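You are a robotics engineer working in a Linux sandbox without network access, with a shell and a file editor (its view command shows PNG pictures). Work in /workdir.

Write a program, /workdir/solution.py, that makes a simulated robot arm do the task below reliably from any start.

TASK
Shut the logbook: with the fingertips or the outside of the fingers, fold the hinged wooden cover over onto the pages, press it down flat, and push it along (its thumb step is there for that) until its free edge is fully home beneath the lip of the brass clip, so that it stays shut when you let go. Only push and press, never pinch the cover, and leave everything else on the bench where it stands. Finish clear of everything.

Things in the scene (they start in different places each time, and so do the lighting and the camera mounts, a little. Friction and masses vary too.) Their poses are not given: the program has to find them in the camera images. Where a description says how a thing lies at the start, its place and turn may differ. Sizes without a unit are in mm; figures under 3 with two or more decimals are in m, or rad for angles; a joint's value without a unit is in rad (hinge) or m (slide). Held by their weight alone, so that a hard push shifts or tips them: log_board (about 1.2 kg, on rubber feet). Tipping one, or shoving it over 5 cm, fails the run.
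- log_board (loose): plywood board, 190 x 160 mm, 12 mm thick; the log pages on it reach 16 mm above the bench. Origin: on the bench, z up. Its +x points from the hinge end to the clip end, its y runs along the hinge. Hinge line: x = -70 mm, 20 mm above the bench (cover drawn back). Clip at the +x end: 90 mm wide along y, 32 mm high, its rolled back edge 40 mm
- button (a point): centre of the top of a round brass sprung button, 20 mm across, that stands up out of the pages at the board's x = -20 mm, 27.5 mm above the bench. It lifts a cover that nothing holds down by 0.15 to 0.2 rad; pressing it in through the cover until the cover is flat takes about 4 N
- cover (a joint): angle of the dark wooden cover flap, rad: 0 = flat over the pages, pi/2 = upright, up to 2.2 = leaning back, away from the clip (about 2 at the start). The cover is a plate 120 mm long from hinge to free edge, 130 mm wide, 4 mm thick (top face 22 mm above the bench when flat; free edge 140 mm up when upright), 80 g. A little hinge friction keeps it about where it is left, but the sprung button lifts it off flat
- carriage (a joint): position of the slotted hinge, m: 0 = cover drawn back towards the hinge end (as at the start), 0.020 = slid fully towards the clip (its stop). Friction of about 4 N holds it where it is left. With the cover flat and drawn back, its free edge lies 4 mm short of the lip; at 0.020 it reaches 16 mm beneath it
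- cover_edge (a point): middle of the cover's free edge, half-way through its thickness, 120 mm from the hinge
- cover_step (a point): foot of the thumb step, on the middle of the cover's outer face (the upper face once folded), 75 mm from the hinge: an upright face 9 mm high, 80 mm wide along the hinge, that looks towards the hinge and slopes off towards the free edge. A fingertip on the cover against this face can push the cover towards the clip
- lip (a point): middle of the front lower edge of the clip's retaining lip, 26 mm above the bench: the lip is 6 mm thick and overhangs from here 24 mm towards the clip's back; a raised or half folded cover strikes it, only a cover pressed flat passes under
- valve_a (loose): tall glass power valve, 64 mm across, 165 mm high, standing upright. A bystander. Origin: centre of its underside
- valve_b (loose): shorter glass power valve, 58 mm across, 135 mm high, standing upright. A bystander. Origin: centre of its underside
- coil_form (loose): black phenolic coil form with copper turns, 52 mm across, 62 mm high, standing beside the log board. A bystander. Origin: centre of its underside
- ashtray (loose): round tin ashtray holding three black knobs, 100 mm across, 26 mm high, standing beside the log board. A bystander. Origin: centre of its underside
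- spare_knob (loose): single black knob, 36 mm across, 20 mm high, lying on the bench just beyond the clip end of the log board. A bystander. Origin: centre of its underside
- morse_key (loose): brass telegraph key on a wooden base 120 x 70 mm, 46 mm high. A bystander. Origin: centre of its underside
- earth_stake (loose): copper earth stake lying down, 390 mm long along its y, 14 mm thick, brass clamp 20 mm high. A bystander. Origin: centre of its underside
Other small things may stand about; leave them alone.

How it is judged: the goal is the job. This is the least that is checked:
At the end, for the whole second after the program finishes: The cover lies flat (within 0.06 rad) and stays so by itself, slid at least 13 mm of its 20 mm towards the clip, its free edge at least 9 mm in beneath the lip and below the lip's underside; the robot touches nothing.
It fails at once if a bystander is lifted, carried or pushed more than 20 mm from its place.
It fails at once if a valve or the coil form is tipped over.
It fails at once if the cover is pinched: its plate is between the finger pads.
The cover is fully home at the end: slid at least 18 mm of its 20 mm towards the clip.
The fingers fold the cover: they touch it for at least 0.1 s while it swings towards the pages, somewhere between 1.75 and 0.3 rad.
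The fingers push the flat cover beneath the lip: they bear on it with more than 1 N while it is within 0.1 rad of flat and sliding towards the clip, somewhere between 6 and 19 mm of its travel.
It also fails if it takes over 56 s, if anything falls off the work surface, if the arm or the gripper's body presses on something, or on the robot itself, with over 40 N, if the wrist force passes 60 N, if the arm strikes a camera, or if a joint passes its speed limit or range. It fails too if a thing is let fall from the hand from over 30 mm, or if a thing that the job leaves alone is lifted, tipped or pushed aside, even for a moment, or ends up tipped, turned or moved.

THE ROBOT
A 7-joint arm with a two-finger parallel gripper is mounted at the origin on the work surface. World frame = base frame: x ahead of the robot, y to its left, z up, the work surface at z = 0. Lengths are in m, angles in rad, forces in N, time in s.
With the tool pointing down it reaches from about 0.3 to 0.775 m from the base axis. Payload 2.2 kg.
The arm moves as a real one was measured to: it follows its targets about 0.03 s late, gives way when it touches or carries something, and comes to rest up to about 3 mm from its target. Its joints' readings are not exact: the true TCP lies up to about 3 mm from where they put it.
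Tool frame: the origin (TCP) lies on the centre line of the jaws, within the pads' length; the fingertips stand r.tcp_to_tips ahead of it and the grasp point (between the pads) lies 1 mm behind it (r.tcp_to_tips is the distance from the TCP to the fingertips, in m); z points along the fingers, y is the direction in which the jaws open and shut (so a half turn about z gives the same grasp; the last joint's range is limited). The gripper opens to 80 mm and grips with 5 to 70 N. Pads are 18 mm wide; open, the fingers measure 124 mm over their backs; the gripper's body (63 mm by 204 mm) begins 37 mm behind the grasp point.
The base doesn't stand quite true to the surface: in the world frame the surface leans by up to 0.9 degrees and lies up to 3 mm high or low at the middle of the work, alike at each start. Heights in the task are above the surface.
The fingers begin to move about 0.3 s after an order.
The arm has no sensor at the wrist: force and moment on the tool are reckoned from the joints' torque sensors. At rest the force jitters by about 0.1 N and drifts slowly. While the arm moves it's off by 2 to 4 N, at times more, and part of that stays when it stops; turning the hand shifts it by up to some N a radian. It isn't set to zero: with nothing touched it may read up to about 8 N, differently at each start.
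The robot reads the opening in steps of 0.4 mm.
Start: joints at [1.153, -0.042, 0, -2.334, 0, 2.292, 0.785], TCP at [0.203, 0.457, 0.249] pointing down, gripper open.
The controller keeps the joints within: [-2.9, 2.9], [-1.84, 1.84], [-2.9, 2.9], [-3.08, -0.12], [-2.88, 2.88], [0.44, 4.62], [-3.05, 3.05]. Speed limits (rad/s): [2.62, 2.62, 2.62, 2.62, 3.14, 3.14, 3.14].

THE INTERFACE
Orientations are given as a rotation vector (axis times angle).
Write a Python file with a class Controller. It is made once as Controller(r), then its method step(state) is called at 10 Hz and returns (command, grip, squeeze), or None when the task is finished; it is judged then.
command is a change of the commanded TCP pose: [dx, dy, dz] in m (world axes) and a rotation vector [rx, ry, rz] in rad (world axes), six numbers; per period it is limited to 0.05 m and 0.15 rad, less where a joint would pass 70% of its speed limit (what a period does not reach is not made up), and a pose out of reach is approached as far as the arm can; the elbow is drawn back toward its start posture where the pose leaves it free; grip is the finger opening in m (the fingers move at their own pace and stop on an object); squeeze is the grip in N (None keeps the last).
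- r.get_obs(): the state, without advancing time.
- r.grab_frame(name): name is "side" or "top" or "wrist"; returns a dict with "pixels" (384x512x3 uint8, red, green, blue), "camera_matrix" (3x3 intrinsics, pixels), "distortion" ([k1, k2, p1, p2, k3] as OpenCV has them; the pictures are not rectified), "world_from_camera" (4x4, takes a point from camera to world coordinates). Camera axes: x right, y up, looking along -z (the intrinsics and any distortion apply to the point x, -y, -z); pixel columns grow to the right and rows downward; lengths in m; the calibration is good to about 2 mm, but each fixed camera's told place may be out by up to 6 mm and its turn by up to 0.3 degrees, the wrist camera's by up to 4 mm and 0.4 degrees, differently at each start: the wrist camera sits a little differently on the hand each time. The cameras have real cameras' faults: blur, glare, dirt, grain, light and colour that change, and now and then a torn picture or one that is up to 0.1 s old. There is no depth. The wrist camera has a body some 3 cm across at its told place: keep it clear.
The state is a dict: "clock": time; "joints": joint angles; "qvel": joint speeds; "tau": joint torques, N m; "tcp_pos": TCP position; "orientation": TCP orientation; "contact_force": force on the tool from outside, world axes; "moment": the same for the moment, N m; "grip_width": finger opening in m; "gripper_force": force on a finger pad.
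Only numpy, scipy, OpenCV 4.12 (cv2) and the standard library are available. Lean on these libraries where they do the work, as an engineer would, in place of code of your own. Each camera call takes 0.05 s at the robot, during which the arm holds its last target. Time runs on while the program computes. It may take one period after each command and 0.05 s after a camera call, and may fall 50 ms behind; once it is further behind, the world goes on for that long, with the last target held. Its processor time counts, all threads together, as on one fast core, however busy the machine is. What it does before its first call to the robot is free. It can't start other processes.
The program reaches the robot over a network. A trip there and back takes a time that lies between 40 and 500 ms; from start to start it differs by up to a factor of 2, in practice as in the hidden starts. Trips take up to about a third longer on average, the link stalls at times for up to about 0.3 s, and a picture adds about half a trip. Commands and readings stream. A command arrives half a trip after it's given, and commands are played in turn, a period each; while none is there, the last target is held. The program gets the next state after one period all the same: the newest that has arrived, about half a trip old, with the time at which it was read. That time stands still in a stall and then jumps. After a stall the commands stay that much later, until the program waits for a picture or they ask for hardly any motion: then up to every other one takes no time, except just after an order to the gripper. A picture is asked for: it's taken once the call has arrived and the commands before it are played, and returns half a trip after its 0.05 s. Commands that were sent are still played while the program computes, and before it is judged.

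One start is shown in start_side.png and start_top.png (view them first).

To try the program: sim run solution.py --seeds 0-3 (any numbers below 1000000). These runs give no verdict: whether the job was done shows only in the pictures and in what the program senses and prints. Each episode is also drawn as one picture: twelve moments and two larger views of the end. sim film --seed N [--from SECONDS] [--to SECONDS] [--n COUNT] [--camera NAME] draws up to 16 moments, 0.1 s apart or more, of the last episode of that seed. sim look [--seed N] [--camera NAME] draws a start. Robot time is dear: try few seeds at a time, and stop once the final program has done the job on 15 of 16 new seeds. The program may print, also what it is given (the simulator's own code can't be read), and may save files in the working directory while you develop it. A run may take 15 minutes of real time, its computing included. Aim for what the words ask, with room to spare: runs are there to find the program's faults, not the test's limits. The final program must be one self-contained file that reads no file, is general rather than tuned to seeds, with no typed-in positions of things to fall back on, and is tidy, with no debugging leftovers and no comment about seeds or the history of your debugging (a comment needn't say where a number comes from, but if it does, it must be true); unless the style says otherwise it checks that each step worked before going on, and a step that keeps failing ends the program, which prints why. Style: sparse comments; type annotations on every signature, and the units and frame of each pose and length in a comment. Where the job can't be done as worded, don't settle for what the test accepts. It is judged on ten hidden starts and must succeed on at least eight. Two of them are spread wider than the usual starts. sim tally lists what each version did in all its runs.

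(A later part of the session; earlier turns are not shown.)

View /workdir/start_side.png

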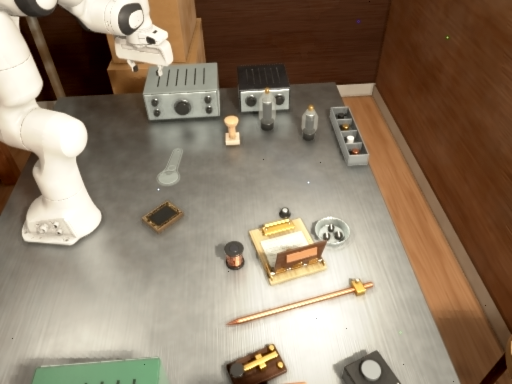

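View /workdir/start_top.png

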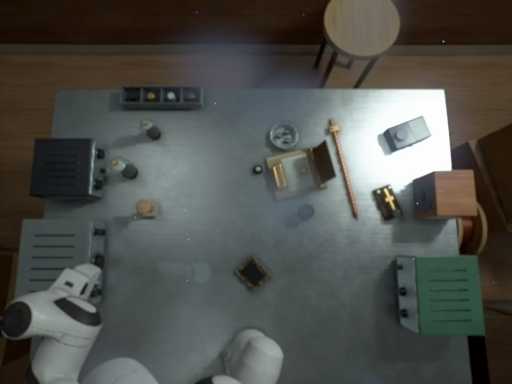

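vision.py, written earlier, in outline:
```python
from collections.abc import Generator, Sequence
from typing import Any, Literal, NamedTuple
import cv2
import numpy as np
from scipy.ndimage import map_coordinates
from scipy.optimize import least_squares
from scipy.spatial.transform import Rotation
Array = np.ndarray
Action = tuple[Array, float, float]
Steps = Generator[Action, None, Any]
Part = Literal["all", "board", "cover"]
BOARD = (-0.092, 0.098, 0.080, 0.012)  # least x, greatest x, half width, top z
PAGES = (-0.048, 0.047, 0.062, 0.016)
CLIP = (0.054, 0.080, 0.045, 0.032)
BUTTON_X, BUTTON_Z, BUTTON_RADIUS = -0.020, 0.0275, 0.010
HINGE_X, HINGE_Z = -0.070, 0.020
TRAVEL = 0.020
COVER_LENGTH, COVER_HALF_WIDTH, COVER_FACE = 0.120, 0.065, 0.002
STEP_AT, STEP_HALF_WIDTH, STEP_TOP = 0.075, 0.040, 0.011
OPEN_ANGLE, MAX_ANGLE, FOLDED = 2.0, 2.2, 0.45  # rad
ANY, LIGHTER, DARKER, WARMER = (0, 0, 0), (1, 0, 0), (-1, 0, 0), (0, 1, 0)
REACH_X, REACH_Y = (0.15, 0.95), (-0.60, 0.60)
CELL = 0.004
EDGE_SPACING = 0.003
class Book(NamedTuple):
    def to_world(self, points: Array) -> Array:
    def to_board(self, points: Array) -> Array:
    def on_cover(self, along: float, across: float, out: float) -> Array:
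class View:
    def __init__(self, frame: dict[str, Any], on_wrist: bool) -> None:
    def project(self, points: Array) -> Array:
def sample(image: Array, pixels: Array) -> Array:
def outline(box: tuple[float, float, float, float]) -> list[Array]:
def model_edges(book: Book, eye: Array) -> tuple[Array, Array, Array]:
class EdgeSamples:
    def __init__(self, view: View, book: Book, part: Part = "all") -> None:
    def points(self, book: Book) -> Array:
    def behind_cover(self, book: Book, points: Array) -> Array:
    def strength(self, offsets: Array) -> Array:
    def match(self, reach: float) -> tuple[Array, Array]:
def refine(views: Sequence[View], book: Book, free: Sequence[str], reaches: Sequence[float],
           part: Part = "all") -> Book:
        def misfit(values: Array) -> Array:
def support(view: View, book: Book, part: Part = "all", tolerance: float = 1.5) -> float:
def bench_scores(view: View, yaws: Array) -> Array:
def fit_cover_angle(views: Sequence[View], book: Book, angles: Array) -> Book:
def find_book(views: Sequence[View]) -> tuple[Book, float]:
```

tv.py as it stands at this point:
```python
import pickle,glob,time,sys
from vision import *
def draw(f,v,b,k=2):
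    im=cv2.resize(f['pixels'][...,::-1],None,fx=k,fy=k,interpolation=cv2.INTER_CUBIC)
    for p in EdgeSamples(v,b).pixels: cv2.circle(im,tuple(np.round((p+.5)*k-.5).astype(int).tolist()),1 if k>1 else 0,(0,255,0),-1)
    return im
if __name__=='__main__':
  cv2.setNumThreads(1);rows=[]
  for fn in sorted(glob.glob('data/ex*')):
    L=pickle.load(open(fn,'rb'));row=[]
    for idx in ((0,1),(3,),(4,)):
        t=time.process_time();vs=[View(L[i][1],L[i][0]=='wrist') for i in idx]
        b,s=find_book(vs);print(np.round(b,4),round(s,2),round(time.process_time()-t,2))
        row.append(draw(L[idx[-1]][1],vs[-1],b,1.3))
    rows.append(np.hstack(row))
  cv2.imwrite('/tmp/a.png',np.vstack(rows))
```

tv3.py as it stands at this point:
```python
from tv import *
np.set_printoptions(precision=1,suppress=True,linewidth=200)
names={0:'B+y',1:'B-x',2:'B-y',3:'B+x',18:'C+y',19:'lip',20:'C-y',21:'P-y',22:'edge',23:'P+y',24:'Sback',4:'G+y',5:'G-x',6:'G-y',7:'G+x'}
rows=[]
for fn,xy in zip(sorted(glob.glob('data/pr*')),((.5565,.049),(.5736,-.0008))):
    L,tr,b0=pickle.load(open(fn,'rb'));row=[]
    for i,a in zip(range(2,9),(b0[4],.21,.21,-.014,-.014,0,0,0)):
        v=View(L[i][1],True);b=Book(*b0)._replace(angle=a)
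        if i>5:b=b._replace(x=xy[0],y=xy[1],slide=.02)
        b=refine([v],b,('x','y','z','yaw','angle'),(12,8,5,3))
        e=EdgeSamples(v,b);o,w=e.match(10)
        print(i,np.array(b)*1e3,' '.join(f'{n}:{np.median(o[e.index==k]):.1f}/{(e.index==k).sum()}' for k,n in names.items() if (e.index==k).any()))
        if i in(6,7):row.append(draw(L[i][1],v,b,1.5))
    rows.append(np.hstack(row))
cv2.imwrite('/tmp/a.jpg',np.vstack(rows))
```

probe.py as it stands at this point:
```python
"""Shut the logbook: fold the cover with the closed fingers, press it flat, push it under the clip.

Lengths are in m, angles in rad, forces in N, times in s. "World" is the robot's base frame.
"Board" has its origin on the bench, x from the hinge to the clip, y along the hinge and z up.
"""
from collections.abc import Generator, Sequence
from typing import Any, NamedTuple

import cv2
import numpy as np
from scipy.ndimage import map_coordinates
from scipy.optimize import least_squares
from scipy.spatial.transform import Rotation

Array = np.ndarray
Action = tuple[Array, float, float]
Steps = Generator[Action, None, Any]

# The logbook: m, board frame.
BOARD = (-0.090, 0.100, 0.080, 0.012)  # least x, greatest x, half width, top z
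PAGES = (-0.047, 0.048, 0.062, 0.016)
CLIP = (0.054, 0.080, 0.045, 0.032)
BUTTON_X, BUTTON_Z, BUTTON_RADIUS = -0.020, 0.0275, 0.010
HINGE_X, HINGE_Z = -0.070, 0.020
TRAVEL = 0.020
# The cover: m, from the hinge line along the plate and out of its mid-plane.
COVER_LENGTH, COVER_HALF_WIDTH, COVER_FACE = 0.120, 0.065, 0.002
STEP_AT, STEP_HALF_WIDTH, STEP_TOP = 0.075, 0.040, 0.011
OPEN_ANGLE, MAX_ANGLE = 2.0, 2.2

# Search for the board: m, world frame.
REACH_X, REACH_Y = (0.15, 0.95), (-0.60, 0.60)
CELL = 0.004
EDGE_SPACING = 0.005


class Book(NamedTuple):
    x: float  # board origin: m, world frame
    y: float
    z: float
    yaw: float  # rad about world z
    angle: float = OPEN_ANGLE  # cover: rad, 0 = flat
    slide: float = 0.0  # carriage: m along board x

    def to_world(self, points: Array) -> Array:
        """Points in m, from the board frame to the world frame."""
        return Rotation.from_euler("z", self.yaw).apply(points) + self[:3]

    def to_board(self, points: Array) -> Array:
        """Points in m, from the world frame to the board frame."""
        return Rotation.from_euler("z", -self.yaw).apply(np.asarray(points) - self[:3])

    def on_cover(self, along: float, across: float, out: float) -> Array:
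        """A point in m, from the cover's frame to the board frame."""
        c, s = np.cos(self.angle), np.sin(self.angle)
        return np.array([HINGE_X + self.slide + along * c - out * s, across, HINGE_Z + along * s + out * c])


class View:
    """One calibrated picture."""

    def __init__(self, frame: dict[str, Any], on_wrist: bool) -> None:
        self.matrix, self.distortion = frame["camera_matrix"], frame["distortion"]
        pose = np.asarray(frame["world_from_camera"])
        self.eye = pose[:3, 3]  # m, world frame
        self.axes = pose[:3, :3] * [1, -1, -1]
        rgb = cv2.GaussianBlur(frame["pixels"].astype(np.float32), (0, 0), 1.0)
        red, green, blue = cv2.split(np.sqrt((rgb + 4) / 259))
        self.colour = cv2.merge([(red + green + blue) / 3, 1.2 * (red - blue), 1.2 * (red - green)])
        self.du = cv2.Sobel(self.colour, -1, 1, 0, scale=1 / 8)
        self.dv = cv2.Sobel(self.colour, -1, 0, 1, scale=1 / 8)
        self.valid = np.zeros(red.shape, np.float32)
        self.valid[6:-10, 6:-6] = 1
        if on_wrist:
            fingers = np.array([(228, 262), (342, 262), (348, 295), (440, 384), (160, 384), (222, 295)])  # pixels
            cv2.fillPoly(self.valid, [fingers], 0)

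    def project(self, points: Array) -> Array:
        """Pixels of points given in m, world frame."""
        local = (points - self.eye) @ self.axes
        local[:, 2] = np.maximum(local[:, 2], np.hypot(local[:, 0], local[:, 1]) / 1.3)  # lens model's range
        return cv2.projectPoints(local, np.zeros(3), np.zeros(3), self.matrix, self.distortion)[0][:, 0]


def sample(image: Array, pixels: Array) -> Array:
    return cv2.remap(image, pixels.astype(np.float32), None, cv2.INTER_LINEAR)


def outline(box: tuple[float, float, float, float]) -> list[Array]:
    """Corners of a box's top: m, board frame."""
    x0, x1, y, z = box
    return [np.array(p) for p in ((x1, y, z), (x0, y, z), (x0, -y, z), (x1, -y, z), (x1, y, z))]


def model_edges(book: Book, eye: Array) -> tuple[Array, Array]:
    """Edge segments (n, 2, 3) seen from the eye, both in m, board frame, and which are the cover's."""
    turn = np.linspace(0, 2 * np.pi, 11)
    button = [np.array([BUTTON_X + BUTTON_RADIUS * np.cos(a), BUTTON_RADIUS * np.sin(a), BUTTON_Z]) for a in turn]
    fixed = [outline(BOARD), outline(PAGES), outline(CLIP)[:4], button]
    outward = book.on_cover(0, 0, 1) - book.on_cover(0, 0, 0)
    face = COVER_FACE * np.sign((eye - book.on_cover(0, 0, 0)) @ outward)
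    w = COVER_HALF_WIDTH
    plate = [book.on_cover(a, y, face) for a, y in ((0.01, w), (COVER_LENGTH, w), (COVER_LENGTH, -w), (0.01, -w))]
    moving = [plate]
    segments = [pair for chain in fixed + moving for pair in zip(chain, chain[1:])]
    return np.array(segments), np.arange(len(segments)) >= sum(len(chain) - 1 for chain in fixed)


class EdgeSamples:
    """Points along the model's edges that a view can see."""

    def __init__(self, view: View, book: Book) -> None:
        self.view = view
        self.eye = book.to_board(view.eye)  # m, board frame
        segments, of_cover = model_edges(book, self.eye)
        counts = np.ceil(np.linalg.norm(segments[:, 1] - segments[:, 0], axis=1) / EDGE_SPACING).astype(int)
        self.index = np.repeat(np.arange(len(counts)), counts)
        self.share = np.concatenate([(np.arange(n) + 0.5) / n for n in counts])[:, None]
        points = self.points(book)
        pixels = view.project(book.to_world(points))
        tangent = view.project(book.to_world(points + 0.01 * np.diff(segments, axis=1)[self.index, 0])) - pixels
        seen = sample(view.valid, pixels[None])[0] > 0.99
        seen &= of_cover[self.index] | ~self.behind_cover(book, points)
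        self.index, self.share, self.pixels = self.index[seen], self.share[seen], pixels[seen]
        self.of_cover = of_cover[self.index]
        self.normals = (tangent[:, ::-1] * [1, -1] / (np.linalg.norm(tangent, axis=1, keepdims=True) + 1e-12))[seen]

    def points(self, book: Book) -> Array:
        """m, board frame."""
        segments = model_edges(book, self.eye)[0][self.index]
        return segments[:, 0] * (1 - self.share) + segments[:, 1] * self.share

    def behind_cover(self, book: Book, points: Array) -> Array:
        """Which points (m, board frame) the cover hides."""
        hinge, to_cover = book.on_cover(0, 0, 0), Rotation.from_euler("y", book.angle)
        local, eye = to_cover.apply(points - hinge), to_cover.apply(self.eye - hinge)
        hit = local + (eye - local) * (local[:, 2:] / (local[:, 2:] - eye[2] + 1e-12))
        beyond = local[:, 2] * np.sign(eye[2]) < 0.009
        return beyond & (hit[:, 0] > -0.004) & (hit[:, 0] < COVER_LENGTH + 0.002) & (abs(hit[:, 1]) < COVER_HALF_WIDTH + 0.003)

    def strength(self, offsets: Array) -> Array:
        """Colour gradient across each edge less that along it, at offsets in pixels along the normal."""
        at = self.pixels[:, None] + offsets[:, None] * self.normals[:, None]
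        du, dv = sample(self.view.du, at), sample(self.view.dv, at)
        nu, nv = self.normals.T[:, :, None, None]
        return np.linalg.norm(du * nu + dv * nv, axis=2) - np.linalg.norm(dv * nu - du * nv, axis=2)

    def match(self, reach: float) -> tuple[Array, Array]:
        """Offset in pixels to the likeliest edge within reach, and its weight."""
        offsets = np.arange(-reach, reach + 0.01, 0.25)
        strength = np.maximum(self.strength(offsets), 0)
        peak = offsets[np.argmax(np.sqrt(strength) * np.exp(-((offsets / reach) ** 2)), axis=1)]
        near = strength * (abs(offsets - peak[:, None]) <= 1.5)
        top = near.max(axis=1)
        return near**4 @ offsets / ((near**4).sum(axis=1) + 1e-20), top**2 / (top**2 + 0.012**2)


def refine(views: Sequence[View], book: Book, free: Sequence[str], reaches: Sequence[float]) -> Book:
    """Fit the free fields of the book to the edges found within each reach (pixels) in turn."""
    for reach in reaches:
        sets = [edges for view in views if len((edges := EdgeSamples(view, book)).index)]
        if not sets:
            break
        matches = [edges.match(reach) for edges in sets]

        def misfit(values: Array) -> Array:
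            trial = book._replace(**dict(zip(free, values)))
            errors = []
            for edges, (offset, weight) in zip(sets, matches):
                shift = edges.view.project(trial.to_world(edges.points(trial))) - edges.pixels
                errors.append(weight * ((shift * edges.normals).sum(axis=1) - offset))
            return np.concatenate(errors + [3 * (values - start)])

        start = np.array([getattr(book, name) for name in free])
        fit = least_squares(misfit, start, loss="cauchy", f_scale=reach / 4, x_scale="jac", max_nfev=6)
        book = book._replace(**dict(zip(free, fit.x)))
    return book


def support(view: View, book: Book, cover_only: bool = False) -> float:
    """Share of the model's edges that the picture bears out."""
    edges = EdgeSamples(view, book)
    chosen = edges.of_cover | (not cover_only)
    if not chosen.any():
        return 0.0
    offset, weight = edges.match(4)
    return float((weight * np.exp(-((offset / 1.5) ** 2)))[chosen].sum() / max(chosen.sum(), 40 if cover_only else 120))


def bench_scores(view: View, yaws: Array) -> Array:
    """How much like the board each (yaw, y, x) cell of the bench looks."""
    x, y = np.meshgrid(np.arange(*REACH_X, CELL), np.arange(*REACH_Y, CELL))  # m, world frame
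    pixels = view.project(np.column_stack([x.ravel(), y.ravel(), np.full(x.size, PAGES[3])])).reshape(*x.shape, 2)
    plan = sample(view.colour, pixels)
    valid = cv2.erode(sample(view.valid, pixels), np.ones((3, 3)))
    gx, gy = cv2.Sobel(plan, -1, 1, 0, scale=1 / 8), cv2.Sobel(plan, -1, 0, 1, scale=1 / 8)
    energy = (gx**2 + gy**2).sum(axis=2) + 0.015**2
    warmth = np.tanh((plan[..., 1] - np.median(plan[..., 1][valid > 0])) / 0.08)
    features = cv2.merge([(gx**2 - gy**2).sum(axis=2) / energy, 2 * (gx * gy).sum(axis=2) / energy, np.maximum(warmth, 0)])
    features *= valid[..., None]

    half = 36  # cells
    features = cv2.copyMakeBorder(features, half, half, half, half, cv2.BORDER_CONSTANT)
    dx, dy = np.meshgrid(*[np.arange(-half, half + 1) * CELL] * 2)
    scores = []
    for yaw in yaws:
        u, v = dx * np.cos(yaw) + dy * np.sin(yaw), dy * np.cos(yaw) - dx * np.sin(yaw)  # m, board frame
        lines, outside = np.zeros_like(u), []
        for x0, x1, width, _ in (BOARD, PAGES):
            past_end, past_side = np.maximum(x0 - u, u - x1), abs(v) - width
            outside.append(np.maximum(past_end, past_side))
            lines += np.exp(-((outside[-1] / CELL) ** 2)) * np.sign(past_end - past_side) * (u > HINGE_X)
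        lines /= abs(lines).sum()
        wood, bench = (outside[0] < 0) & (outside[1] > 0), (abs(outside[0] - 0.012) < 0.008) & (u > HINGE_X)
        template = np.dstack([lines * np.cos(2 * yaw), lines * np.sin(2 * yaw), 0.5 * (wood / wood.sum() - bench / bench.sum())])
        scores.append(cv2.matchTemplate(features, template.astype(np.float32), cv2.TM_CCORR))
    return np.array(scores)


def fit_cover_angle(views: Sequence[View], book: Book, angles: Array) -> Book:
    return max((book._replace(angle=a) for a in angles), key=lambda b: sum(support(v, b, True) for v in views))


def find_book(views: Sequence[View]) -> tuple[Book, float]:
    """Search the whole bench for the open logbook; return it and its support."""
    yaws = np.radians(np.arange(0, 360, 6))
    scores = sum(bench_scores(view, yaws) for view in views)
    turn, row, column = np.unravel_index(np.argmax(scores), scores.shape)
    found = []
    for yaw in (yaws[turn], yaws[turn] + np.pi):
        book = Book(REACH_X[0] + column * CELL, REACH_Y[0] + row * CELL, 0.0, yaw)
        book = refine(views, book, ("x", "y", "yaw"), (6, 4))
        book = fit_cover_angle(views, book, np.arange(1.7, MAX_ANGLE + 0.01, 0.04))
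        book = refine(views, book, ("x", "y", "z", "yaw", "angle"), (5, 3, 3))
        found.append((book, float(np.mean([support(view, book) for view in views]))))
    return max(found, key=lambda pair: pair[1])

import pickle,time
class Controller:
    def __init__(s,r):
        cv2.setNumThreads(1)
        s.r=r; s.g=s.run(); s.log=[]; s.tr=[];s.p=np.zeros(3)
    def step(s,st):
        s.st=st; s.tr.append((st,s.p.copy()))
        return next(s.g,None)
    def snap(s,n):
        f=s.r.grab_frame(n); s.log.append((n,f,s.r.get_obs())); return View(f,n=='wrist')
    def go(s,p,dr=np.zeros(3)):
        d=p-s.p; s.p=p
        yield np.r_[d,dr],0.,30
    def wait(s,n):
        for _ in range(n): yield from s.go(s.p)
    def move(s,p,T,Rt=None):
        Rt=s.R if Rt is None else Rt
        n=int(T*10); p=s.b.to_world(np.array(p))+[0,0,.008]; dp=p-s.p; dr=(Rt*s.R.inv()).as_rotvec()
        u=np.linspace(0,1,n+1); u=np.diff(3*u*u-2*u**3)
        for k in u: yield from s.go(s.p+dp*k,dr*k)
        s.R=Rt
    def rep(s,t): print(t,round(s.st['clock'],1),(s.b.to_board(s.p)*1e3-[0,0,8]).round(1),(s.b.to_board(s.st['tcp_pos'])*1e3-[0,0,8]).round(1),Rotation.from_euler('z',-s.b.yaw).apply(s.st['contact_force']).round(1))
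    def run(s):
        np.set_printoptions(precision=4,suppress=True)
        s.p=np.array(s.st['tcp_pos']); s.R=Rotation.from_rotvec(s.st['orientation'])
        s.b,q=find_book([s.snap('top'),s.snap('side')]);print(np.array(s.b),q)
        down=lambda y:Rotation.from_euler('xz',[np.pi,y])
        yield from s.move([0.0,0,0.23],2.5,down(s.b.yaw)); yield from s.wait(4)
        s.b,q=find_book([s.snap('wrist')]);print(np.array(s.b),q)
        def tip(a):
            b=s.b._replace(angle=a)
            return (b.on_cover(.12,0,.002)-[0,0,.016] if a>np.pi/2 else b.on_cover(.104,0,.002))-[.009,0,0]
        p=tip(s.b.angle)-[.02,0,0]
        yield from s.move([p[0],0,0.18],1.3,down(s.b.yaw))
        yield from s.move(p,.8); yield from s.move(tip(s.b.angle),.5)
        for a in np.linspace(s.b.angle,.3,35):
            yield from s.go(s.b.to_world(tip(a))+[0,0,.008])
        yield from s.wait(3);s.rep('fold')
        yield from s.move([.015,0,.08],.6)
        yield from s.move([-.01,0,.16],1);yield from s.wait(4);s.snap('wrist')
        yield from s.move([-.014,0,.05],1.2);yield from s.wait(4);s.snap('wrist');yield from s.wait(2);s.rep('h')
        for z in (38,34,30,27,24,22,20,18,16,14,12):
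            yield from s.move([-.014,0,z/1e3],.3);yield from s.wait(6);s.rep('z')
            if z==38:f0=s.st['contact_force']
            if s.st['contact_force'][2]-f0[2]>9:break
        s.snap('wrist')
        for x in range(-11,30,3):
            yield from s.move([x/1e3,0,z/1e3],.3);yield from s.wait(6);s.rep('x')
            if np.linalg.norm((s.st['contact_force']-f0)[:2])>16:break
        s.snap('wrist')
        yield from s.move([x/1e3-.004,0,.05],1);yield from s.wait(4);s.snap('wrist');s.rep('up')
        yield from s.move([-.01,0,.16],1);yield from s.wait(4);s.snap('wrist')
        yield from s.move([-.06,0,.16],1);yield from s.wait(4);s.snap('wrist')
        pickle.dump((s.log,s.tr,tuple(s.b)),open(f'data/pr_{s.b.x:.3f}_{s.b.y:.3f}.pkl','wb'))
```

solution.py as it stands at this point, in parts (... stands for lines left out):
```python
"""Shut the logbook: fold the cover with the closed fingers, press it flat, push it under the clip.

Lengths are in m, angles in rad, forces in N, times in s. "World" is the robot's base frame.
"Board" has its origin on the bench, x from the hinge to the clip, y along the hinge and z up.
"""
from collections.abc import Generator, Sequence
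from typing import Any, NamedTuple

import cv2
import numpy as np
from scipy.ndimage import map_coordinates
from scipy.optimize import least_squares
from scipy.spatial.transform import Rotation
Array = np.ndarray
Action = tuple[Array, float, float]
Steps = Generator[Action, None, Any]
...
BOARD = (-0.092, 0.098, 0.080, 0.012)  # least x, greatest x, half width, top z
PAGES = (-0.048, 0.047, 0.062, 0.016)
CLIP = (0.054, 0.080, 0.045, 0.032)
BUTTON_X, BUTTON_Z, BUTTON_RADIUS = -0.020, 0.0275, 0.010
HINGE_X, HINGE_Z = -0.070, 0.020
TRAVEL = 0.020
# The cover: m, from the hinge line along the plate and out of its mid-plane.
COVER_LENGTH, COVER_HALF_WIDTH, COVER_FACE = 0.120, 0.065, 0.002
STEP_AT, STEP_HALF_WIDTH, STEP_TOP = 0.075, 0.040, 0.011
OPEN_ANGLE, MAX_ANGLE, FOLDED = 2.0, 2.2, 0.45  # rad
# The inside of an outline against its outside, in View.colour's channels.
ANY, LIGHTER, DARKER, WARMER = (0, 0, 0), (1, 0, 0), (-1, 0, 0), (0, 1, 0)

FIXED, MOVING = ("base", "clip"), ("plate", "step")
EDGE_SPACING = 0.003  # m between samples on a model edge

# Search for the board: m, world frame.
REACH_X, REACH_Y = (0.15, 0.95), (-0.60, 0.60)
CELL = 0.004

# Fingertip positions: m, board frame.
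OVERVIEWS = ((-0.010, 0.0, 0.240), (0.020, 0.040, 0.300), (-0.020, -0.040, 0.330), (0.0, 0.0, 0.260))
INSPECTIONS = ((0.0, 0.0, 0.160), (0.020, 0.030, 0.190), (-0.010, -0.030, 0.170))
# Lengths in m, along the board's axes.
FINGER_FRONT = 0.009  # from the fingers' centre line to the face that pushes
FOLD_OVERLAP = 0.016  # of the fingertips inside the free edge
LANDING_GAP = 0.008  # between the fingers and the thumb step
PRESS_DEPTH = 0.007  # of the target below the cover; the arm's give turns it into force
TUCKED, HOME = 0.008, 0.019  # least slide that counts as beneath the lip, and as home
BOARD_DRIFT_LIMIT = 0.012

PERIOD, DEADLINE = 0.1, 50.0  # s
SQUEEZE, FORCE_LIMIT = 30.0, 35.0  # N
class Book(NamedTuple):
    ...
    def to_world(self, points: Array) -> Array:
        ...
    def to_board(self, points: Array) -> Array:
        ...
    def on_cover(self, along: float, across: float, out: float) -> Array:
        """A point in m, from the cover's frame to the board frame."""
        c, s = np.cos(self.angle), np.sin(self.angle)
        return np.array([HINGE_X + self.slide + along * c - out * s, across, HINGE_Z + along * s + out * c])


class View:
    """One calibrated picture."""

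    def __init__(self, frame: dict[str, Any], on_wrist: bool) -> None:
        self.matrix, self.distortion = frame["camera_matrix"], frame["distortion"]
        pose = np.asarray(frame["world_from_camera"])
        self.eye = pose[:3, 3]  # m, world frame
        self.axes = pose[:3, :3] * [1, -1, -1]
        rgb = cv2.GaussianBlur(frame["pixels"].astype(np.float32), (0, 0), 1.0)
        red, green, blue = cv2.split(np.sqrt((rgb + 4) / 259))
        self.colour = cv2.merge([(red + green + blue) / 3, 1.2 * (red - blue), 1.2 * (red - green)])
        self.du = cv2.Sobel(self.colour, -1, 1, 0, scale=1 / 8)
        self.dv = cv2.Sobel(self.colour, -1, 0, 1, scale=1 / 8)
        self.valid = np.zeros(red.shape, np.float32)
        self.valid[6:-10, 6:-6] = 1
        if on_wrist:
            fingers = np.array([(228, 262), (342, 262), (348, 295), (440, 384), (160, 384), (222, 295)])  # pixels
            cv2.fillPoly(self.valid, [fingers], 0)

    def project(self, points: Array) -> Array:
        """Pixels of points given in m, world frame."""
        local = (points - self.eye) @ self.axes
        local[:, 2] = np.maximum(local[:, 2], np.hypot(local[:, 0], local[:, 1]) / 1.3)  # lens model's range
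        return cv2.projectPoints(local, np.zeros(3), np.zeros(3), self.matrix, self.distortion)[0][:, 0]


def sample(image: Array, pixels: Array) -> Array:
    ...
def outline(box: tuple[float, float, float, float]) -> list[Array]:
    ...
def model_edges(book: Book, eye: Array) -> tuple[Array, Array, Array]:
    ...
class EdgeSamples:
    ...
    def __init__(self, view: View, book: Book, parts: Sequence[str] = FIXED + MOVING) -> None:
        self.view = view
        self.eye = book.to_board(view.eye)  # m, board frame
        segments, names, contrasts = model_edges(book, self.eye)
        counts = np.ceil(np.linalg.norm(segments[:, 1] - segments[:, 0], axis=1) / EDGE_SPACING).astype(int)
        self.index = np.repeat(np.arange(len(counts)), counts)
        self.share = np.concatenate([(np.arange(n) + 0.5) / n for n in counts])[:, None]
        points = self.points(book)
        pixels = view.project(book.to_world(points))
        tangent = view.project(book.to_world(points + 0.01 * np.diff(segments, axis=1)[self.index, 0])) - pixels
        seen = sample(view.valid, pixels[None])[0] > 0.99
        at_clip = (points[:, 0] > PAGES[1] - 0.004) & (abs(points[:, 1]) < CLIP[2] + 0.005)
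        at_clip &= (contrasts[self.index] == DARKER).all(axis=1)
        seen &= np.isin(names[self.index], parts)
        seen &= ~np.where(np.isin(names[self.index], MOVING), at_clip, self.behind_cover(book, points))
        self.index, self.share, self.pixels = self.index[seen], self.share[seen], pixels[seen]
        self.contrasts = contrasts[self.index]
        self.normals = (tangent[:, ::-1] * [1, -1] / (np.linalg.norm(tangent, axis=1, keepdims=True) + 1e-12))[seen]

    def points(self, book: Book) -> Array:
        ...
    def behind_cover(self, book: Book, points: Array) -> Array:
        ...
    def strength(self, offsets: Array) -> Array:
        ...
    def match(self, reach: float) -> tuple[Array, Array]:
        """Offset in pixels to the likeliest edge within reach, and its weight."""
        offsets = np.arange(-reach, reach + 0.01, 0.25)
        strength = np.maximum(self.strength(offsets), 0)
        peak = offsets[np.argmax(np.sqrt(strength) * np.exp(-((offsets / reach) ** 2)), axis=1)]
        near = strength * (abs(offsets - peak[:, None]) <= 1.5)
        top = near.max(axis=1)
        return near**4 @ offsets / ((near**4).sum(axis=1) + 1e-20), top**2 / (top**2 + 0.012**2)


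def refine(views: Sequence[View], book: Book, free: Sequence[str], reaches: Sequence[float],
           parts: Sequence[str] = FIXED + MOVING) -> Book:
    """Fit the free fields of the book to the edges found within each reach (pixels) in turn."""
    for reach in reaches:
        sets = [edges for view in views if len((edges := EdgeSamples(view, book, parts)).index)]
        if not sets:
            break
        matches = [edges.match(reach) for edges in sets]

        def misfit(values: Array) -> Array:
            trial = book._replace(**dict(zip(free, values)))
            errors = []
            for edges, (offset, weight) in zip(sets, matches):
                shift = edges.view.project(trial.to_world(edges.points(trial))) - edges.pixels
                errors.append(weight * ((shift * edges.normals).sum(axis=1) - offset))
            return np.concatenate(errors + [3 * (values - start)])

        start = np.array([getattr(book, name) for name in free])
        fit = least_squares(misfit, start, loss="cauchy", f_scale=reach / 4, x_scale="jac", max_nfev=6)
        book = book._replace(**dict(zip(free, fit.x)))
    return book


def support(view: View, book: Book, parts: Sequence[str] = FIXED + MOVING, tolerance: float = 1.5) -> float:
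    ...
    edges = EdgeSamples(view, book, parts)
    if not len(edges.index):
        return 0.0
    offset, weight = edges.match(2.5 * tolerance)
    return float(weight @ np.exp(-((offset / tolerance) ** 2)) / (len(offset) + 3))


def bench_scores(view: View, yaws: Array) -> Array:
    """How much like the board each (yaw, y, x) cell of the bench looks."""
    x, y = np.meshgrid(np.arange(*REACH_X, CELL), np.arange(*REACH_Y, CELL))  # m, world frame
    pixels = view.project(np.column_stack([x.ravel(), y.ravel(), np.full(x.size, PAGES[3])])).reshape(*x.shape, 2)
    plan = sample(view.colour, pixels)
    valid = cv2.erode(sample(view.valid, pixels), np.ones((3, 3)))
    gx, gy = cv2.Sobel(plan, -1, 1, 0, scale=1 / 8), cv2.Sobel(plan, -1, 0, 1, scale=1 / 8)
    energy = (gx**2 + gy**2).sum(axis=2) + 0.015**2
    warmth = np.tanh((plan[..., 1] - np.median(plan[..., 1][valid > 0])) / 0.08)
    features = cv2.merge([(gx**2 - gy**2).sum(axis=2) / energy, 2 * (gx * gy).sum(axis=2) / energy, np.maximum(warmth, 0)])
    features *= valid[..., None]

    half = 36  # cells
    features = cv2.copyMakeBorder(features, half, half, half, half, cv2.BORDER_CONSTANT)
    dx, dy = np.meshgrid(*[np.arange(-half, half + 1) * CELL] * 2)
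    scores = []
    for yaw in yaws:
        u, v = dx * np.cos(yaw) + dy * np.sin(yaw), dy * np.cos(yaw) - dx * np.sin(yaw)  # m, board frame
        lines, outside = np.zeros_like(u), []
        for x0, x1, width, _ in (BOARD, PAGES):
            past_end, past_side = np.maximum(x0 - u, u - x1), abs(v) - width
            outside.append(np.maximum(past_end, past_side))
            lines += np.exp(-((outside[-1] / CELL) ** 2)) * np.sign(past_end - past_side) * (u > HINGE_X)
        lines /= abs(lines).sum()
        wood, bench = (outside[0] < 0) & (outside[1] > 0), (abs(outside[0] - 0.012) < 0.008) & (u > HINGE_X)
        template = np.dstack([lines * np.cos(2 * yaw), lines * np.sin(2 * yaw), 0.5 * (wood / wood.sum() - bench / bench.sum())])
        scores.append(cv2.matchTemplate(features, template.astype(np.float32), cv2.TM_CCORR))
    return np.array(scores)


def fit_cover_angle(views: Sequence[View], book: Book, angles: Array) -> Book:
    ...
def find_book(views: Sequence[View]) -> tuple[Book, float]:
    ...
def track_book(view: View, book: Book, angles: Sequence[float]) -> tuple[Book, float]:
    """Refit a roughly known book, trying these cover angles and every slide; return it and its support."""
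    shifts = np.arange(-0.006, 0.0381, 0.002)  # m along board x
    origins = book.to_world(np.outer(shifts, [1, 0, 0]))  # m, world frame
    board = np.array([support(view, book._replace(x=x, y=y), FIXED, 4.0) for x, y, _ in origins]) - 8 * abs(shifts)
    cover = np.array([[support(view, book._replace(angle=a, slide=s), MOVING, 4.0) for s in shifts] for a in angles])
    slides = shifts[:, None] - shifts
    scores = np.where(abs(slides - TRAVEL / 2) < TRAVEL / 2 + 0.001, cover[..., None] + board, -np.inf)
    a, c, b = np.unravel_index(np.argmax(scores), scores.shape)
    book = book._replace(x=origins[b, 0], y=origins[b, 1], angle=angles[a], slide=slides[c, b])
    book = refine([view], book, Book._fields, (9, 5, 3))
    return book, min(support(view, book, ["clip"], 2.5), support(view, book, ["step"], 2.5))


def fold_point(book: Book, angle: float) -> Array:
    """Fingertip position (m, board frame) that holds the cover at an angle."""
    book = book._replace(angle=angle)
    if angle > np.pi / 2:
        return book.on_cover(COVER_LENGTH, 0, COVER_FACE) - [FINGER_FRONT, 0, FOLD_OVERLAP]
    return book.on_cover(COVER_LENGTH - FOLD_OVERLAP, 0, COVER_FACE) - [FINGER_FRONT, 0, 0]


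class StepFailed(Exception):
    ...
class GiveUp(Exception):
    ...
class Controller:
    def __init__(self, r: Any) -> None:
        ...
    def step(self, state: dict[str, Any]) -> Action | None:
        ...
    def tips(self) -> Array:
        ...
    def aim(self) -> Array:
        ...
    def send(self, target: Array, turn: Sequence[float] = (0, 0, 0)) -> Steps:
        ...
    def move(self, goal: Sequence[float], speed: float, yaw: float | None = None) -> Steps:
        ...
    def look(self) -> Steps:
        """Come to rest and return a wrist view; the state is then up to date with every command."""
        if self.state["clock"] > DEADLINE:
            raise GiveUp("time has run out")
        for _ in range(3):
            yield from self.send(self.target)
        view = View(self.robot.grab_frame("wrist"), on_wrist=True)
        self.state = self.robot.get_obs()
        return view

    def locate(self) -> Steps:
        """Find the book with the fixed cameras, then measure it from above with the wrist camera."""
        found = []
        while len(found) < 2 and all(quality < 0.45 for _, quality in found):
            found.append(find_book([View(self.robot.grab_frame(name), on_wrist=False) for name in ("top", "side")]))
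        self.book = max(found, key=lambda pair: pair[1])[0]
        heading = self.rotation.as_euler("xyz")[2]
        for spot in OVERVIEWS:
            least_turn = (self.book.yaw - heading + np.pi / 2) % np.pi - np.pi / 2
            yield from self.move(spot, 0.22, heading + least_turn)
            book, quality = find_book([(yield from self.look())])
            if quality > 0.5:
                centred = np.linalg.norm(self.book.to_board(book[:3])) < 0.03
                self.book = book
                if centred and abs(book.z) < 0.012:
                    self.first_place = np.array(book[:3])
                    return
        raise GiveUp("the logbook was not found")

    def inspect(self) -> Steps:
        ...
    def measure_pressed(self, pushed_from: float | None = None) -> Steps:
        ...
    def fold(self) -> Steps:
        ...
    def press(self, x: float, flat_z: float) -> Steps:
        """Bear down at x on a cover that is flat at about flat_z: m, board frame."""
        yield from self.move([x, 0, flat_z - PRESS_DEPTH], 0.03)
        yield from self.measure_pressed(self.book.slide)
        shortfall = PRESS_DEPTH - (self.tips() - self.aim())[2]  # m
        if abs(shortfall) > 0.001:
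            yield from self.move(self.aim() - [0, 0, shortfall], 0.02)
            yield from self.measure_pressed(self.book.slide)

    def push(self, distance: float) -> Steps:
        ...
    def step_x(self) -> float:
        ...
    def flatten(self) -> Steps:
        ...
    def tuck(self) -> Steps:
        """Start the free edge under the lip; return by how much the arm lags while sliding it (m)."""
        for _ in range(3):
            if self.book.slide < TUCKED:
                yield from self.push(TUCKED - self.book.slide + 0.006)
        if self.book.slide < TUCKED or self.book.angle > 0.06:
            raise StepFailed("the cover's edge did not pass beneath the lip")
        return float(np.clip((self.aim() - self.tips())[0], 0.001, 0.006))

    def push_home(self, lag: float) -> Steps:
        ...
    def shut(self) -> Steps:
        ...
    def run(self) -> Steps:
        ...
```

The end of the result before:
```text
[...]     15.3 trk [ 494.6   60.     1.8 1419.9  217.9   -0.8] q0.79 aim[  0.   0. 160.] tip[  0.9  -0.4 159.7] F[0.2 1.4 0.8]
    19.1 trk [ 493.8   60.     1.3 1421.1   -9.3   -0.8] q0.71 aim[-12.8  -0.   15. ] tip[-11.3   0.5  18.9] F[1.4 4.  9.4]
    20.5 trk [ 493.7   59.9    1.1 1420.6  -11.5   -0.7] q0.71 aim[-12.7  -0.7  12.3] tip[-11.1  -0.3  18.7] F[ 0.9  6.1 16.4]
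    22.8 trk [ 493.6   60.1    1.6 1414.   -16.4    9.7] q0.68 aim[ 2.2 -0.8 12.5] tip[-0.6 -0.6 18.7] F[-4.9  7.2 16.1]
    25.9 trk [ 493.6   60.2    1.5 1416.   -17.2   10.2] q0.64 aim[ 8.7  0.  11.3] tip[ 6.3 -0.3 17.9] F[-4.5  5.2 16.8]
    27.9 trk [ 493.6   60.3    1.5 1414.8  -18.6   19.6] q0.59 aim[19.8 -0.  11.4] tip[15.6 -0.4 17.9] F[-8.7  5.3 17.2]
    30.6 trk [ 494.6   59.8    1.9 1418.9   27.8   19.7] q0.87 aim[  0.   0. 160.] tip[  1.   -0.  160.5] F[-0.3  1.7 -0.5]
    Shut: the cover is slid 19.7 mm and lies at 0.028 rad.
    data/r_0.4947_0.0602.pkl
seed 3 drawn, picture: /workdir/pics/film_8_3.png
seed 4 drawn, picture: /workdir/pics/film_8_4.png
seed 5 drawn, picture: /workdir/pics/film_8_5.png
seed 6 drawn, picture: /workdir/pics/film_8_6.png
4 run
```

```bash
cd /workdir; sed -i 's/from vision/from solution/' tv.py; cat > show.py <<'E'
from tv import *
ims=[]
for fn in sys.argv[1:]:
    L=pickle.load(open(fn,'rb'))
    for a,b in zip(L,L[1:]):
        if a[0]=='wrist' and b[0] in('trk','find'): ims.append(draw(a[1],View(a[1],True),Book(*b[1]),1))
while len(ims)%4: ims.append(ims[0]*0)
cv2.imwrite('/tmp/a.jpg',np.vstack([np.hstack(ims[i:i+4]) for i in range(0,len(ims),4)]),[1,88])
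E
python3 show.py data/r_0.6189* data/r_0.6423*
```

View /tmp/a.jpg

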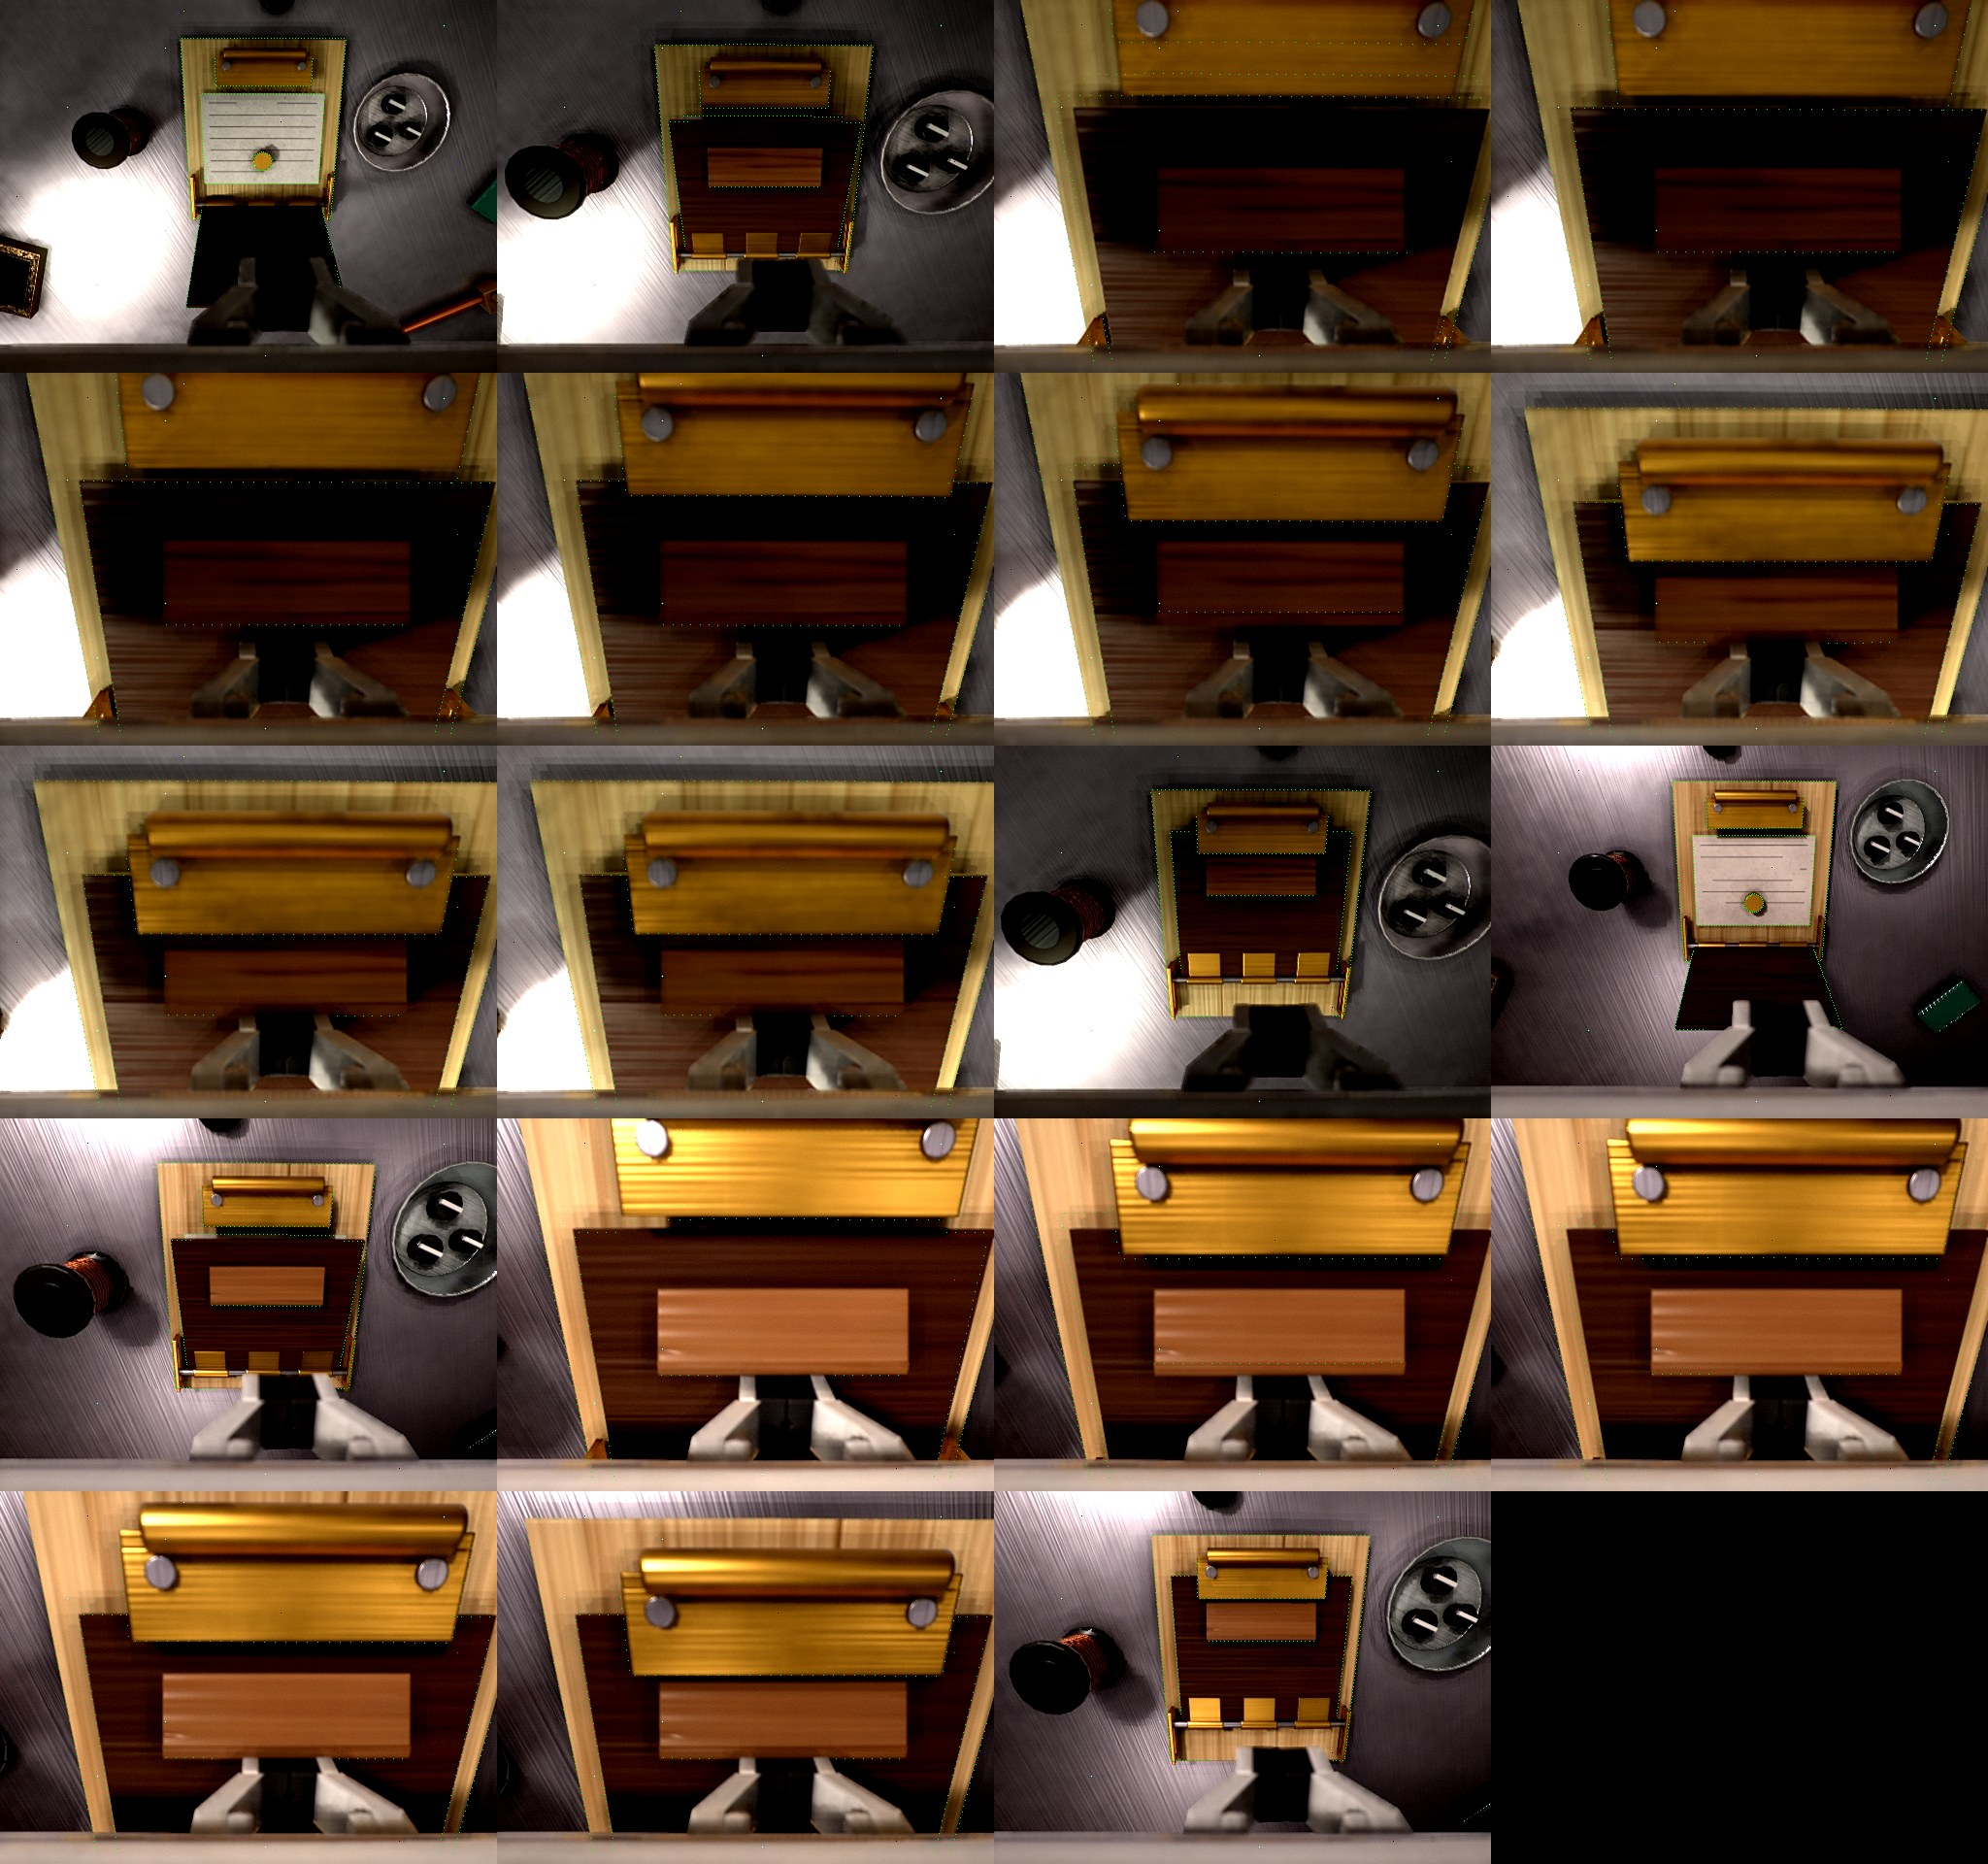

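```bash
cd /workdir; python3 - <<'E'
s=open('solution.py').read()
def rep(a,b):
    global s
    assert a in s,a
    s=s.replace(a,b)
def cut(a,b,t):
    global s
    i=s.index(a);j=s.index(b,i);s=s[:i]+t+s[j:]
rep('''    """One calibrated picture."""

    def __init__(self, frame: dict[str, Any], on_wrist: bool) -> None:''','''    """One calibrated picture, less what the occluders (sets of corners in m, world frame) hide."""

    def __init__(self, frame: dict[str, Any], occluders: Sequence[Array] = ()) -> None:''')
cut("        if on_wrist:","\n    def project",'''        for corners in occluders:
            cv2.fillConvexPoly(self.valid, cv2.convexHull(self.project(corners).astype(np.int32)), 0)
''')
rep(", on_wrist=False","")
cut('        view = View(self.robot.grab_frame("wrist")',"\n    def locate",'''        frame = self.robot.grab_frame("wrist")
        self.state = self.robot.get_obs()
        hand = Rotation.from_rotvec(self.state["orientation"])
        return View(frame, [hand.apply(list(product(*box))) + self.state["tcp_pos"] for box in HAND_BOXES])
''')
rep("from typing","from itertools import product\nfrom typing")
rep("# Fingertip positions","""# The shut fingers and the gripper's body as x, y and z ranges: m, tool frame.
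HAND_BOXES = (((-0.011, 0.011), (-0.018, 0.018), (-0.015, 0.008)),
              ((-0.012, 0.012), (-0.030, 0.030), (-0.040, -0.010)),
              ((0.0, 0.030), (-0.050, 0.050), (-0.050, -0.038)))
# Fingertip positions""")
rep('FIXED, MOVING = ("base", "clip"), ("plate", "step")','FIXED, MOVING = ("base", "lip"), ("side", "edge", "step")  # parts of the edge model')
cut("    chains = ","    rows = [",'''    clip, shade = outline(CLIP), DARKER if book.angle < FOLDED else ANY
    chains = [(outline(BOARD), "base", ANY), (outline(PAGES), "base", ANY), (button, "base", ANY),
              (clip[:2], "base", WARMER), (clip[1:3], "lip", WARMER), (clip[2:4], "base", WARMER),
              (plate[:2], "side", shade), (plate[1:3], "edge", shade), (plate[2:], "side", shade),
              (step, "step" if face > 0 else "hidden", LIGHTER)]
''')
rep("(points[:, 0] > PAGES[1] - 0.004) & (abs","(points[:, 0] > CLIP[0] - 0.012) & (abs")
rep("        at_clip &= (contrasts[self.index] == DARKER).all(axis=1)\n","")
rep("and its weight.","and its strength.")
rep('''        top = near.max(axis=1)
        return near**4 @ offsets / ((near**4).sum(axis=1) + 1e-20), top**2 / (top**2 + 0.012**2)
''','''        return near**4 @ offsets / ((near**4).sum(axis=1) + 1e-20), near.max(axis=1)


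def trust(strength: Array) -> Array:
    return strength**2 / (strength**2 + 0.012**2)
''')
cut("def refine","def bench_scores",'''def refine(views: Sequence[View], book: Book, free: Sequence[str], reaches: Sequence[float]) -> Book:
    """Fit the free fields of the book to the edges found within each reach (pixels) in turn."""
    units = np.diag(Book(0.001, 0.001, 0.001, 0.01, 0.01, 0.001))[[Book._fields.index(name) for name in free]]
    for reach in reaches:
        sets = [edges for view in views if len((edges := EdgeSamples(view, book)).index)]
        matches = [edges.match(reach) for edges in sets]

        def misfit(change: Array) -> Array:
            trial = Book(*(change @ units + book))
            errors = [0.05 * change]
            for edges, (offset, strength) in zip(sets, matches):
                shift = edges.view.project(trial.to_world(edges.points(trial))) - edges.pixels
                errors.append(trust(strength) * ((shift * edges.normals).sum(axis=1) - offset))
            return np.concatenate(errors)

        fit = least_squares(misfit, np.zeros(len(free)), loss="soft_l1", f_scale=reach / 8, ftol=1e-3, max_nfev=12)
        book = Book(*(fit.x @ units + book))
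    return book


def support(view: View, book: Book, parts: Sequence[str] = FIXED + MOVING, tolerance: float = 1.5,
            weigh: Callable[[Array], Array] = trust) -> float:
    """How well the picture bears out the model's edges, to a tolerance in pixels."""
    edges = EdgeSamples(view, book, parts)
    if not len(edges.index):
        return 0.0
    offset, strength = edges.match(2.5 * tolerance)
    return float(weigh(strength) @ np.exp(-((offset / tolerance) ** 2)) / (len(offset) + 1))


''')
rep("import Generator","import Callable, Generator")
cut("    shifts = np.arange","    slides = ",'''
    def evidence(trial: Book, *parts: str) -> float:
        return sum(support(view, trial, [part], 6.0, np.sqrt) for part in parts)

    shifts = np.arange(-0.006, 0.0361, 0.0015)  # m along board x
    origins = book.to_world(np.outer(shifts, [1, 0, 0]))  # m, world frame
    board = np.array([evidence(book._replace(x=x, y=y, angle=0.0, slide=0.0), "lip") for x, y, _ in origins])
    board -= 6 * abs(shifts)
    cover = np.array([[evidence(book._replace(angle=a, slide=s), "edge", "step") for s in shifts] for a in angles])
''')
cut("    return book, min(support","\n\ndef fold_point",'''    lip, edge, step = (support(view, book, [part], 2.5) for part in ("lip", "edge", "step"))
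    possible = -0.003 < book.slide < TRAVEL + 0.002
    return book, min(lip, (edge + step) / 2) if possible else 0.0
''')
rep("FINGER_FRONT = 0.009 ","FINGER_FRONT = 0.0095 ");rep("LANDING_GAP = 0.008","LANDING_GAP = 0.012")
rep("TUCKED - self.book.slide + 0.006","TUCKED - self.book.slide + 0.007 - (self.aim() - self.tips())[0] / 2")
rep("abs(shortfall) > 0.001","abs(shortfall) > 0.0015")
open('solution.py','w').write(s)
E
sed -i 's/View(a\[1\],True)/View(a[1])/' show.py
cat > replay.py <<'E'
from tv import *
np.set_printoptions(precision=1,suppress=True,linewidth=200);cv2.setNumThreads(1)
for fn in sys.argv[1:]:
    L=pickle.load(open(fn,'rb'));print(fn)
    t=time.process_time();b,q=find_book([View(L[0][1]),View(L[1][1])]);print(np.array(b)*1e3,round(q,2),round(time.process_time()-t,2))
    for a,n in zip(L,L[1:]):
        if a[0]!='wrist':continue
        t=time.process_time();v=View(a[1]);v.valid[255:,230:345]=0
        b,q=find_book([v]) if n[0]=='find' else track_book(v,b,n[3][1])
        print(np.array(b)*1e3,round(q,2),round(time.process_time()-t,2))
E
OMP_NUM_THREADS=1 python3 replay.py data/r_*
```

```text
data/r_0.4947_0.0602.pkl
[ 495.    54.4    7.5 1410.2 2080.3    0. ] 0.62 1.07
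[ 494.7   60.1    1.3 1420.9 2136.9    0. ] 0.87 0.5
[ 494.6   60.     2.  1420.   226.2   -0.3] 0.69 0.3
[ 493.8   60.     1.4 1419.7   -9.9   -0.7] 0.59 0.18
[ 493.7   59.9    1.3 1418.6  -12.1   -0.6] 0.57 0.18
[ 493.6   60.1    1.6 1414.1  -16.     9.8] 0.54 0.18
[ 493.7   60.2    1.4 1416.9  -16.5   10.2] 0.55 0.19
[ 493.7   60.3    1.5 1414.9  -18.1   19.6] 0.58 0.19
[ 494.6   59.8    2.  1418.9   31.3   19.8] 0.0 0.3
data/r_0.5740_-0.0062.pkl
[ 575.6  -15.1   -0.8 1636.1 1773.9    0. ] 0.64 1.04
[ 574.    -6.2   -0.6 1649.5 1810.8    0. ] 0.85 0.54
[ 573.8   -6.4    0.6 1642.8  210.1   -0.5] 0.81 0.31
[ 573.2   -6.7   -0.4 1641.3  -13.7    0. ] 0.72 0.19
[ 573.2   -6.7   -0.4 1641.3  -17.1   -0. ] 0.71 0.19
[ 573.1   -6.4   -0.5 1641.3  -19.2    7.5] 0.75 0.2
[ 573.2   -6.4   -0.5 1642.2  -19.5   14. ] 0.73 0.2
[ 572.9   -6.1   -0.5 1639.   -19.8   14.1] 0.74 0.2
[ 572.9   -5.9   -0.5 1640.2  -20.7   19.3] 0.75 0.2
[ 573.6   -6.1    0.2 1644.9   24.9   19.2] 0.9 0.31
data/r_0.6189_0.0014.pkl
[ 615.2   -3.1   -6.  7382.2 1949.     0. ] 0.65 1.08
[ 618.9    1.4   -5.6 1100.3 1988.6    0. ] 0.87 0.54
[ 618.8    1.3   -4.9 1099.1  199.6   -1.1] 0.8 0.31
[ 617.9    1.    -6.  1093.8  -17.3    0.1] 0.71 0.19
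[ 617.9    1.    -6.  1093.7  -17.3    0.1] 0.7 0.19
[ 617.9    1.    -6.  1093.8  -17.1    0. ] 0.68 0.19
[ 618.1    1.3   -6.  1094.8  -17.     7. ] 0.65 0.2
[ 618.2    1.3   -6.1 1095.4  -17.1   13.9] 0.65 0.19
[ 618.3    1.5   -6.1 1095.1  -17.9   19.4] 0.6 0.19
[ 618.3    1.5   -6.1 1095.1  -18.    19.5] 0.62 0.2
[ 618.3    1.5   -6.1 1095.1  -18.    19.4] 0.61 0.19
[ 618.7    1.3   -5.1 1098.4   16.6   19.4] 0.84 0.31
data/r_0.6423_0.0363.pkl
[ 638.2   27.8   -1.5 7599.3 1740.9    0. ] 0.65 1.07
[ 642.3   36.2   -4.5 1320.6 1790.8    0. ] 0.84 0.54
[ 641.8   36.4   -3.9 1315.4  204.8   -1.3] 0.79 0.33
[ 640.6   35.5   -4.7 1311.8  -17.8   -0.2] 0.8 0.2
[ 640.7   35.8   -4.8 1312.8  -18.3    9.7] 0.75 0.2
[ 640.7   35.7   -4.8 1312.8  -18.3    9.7] 0.76 0.2
[ 641.2   38.4   -4.8 1313.1  -18.5    9.8] 0.75 0.21
[ 641.2   38.7   -4.7 1313.2  -20.3   19.5] 0.74 0.2
[ 642.4   38.9   -4.1 1316.2   22.8   19.3] 0.92 0.32
```

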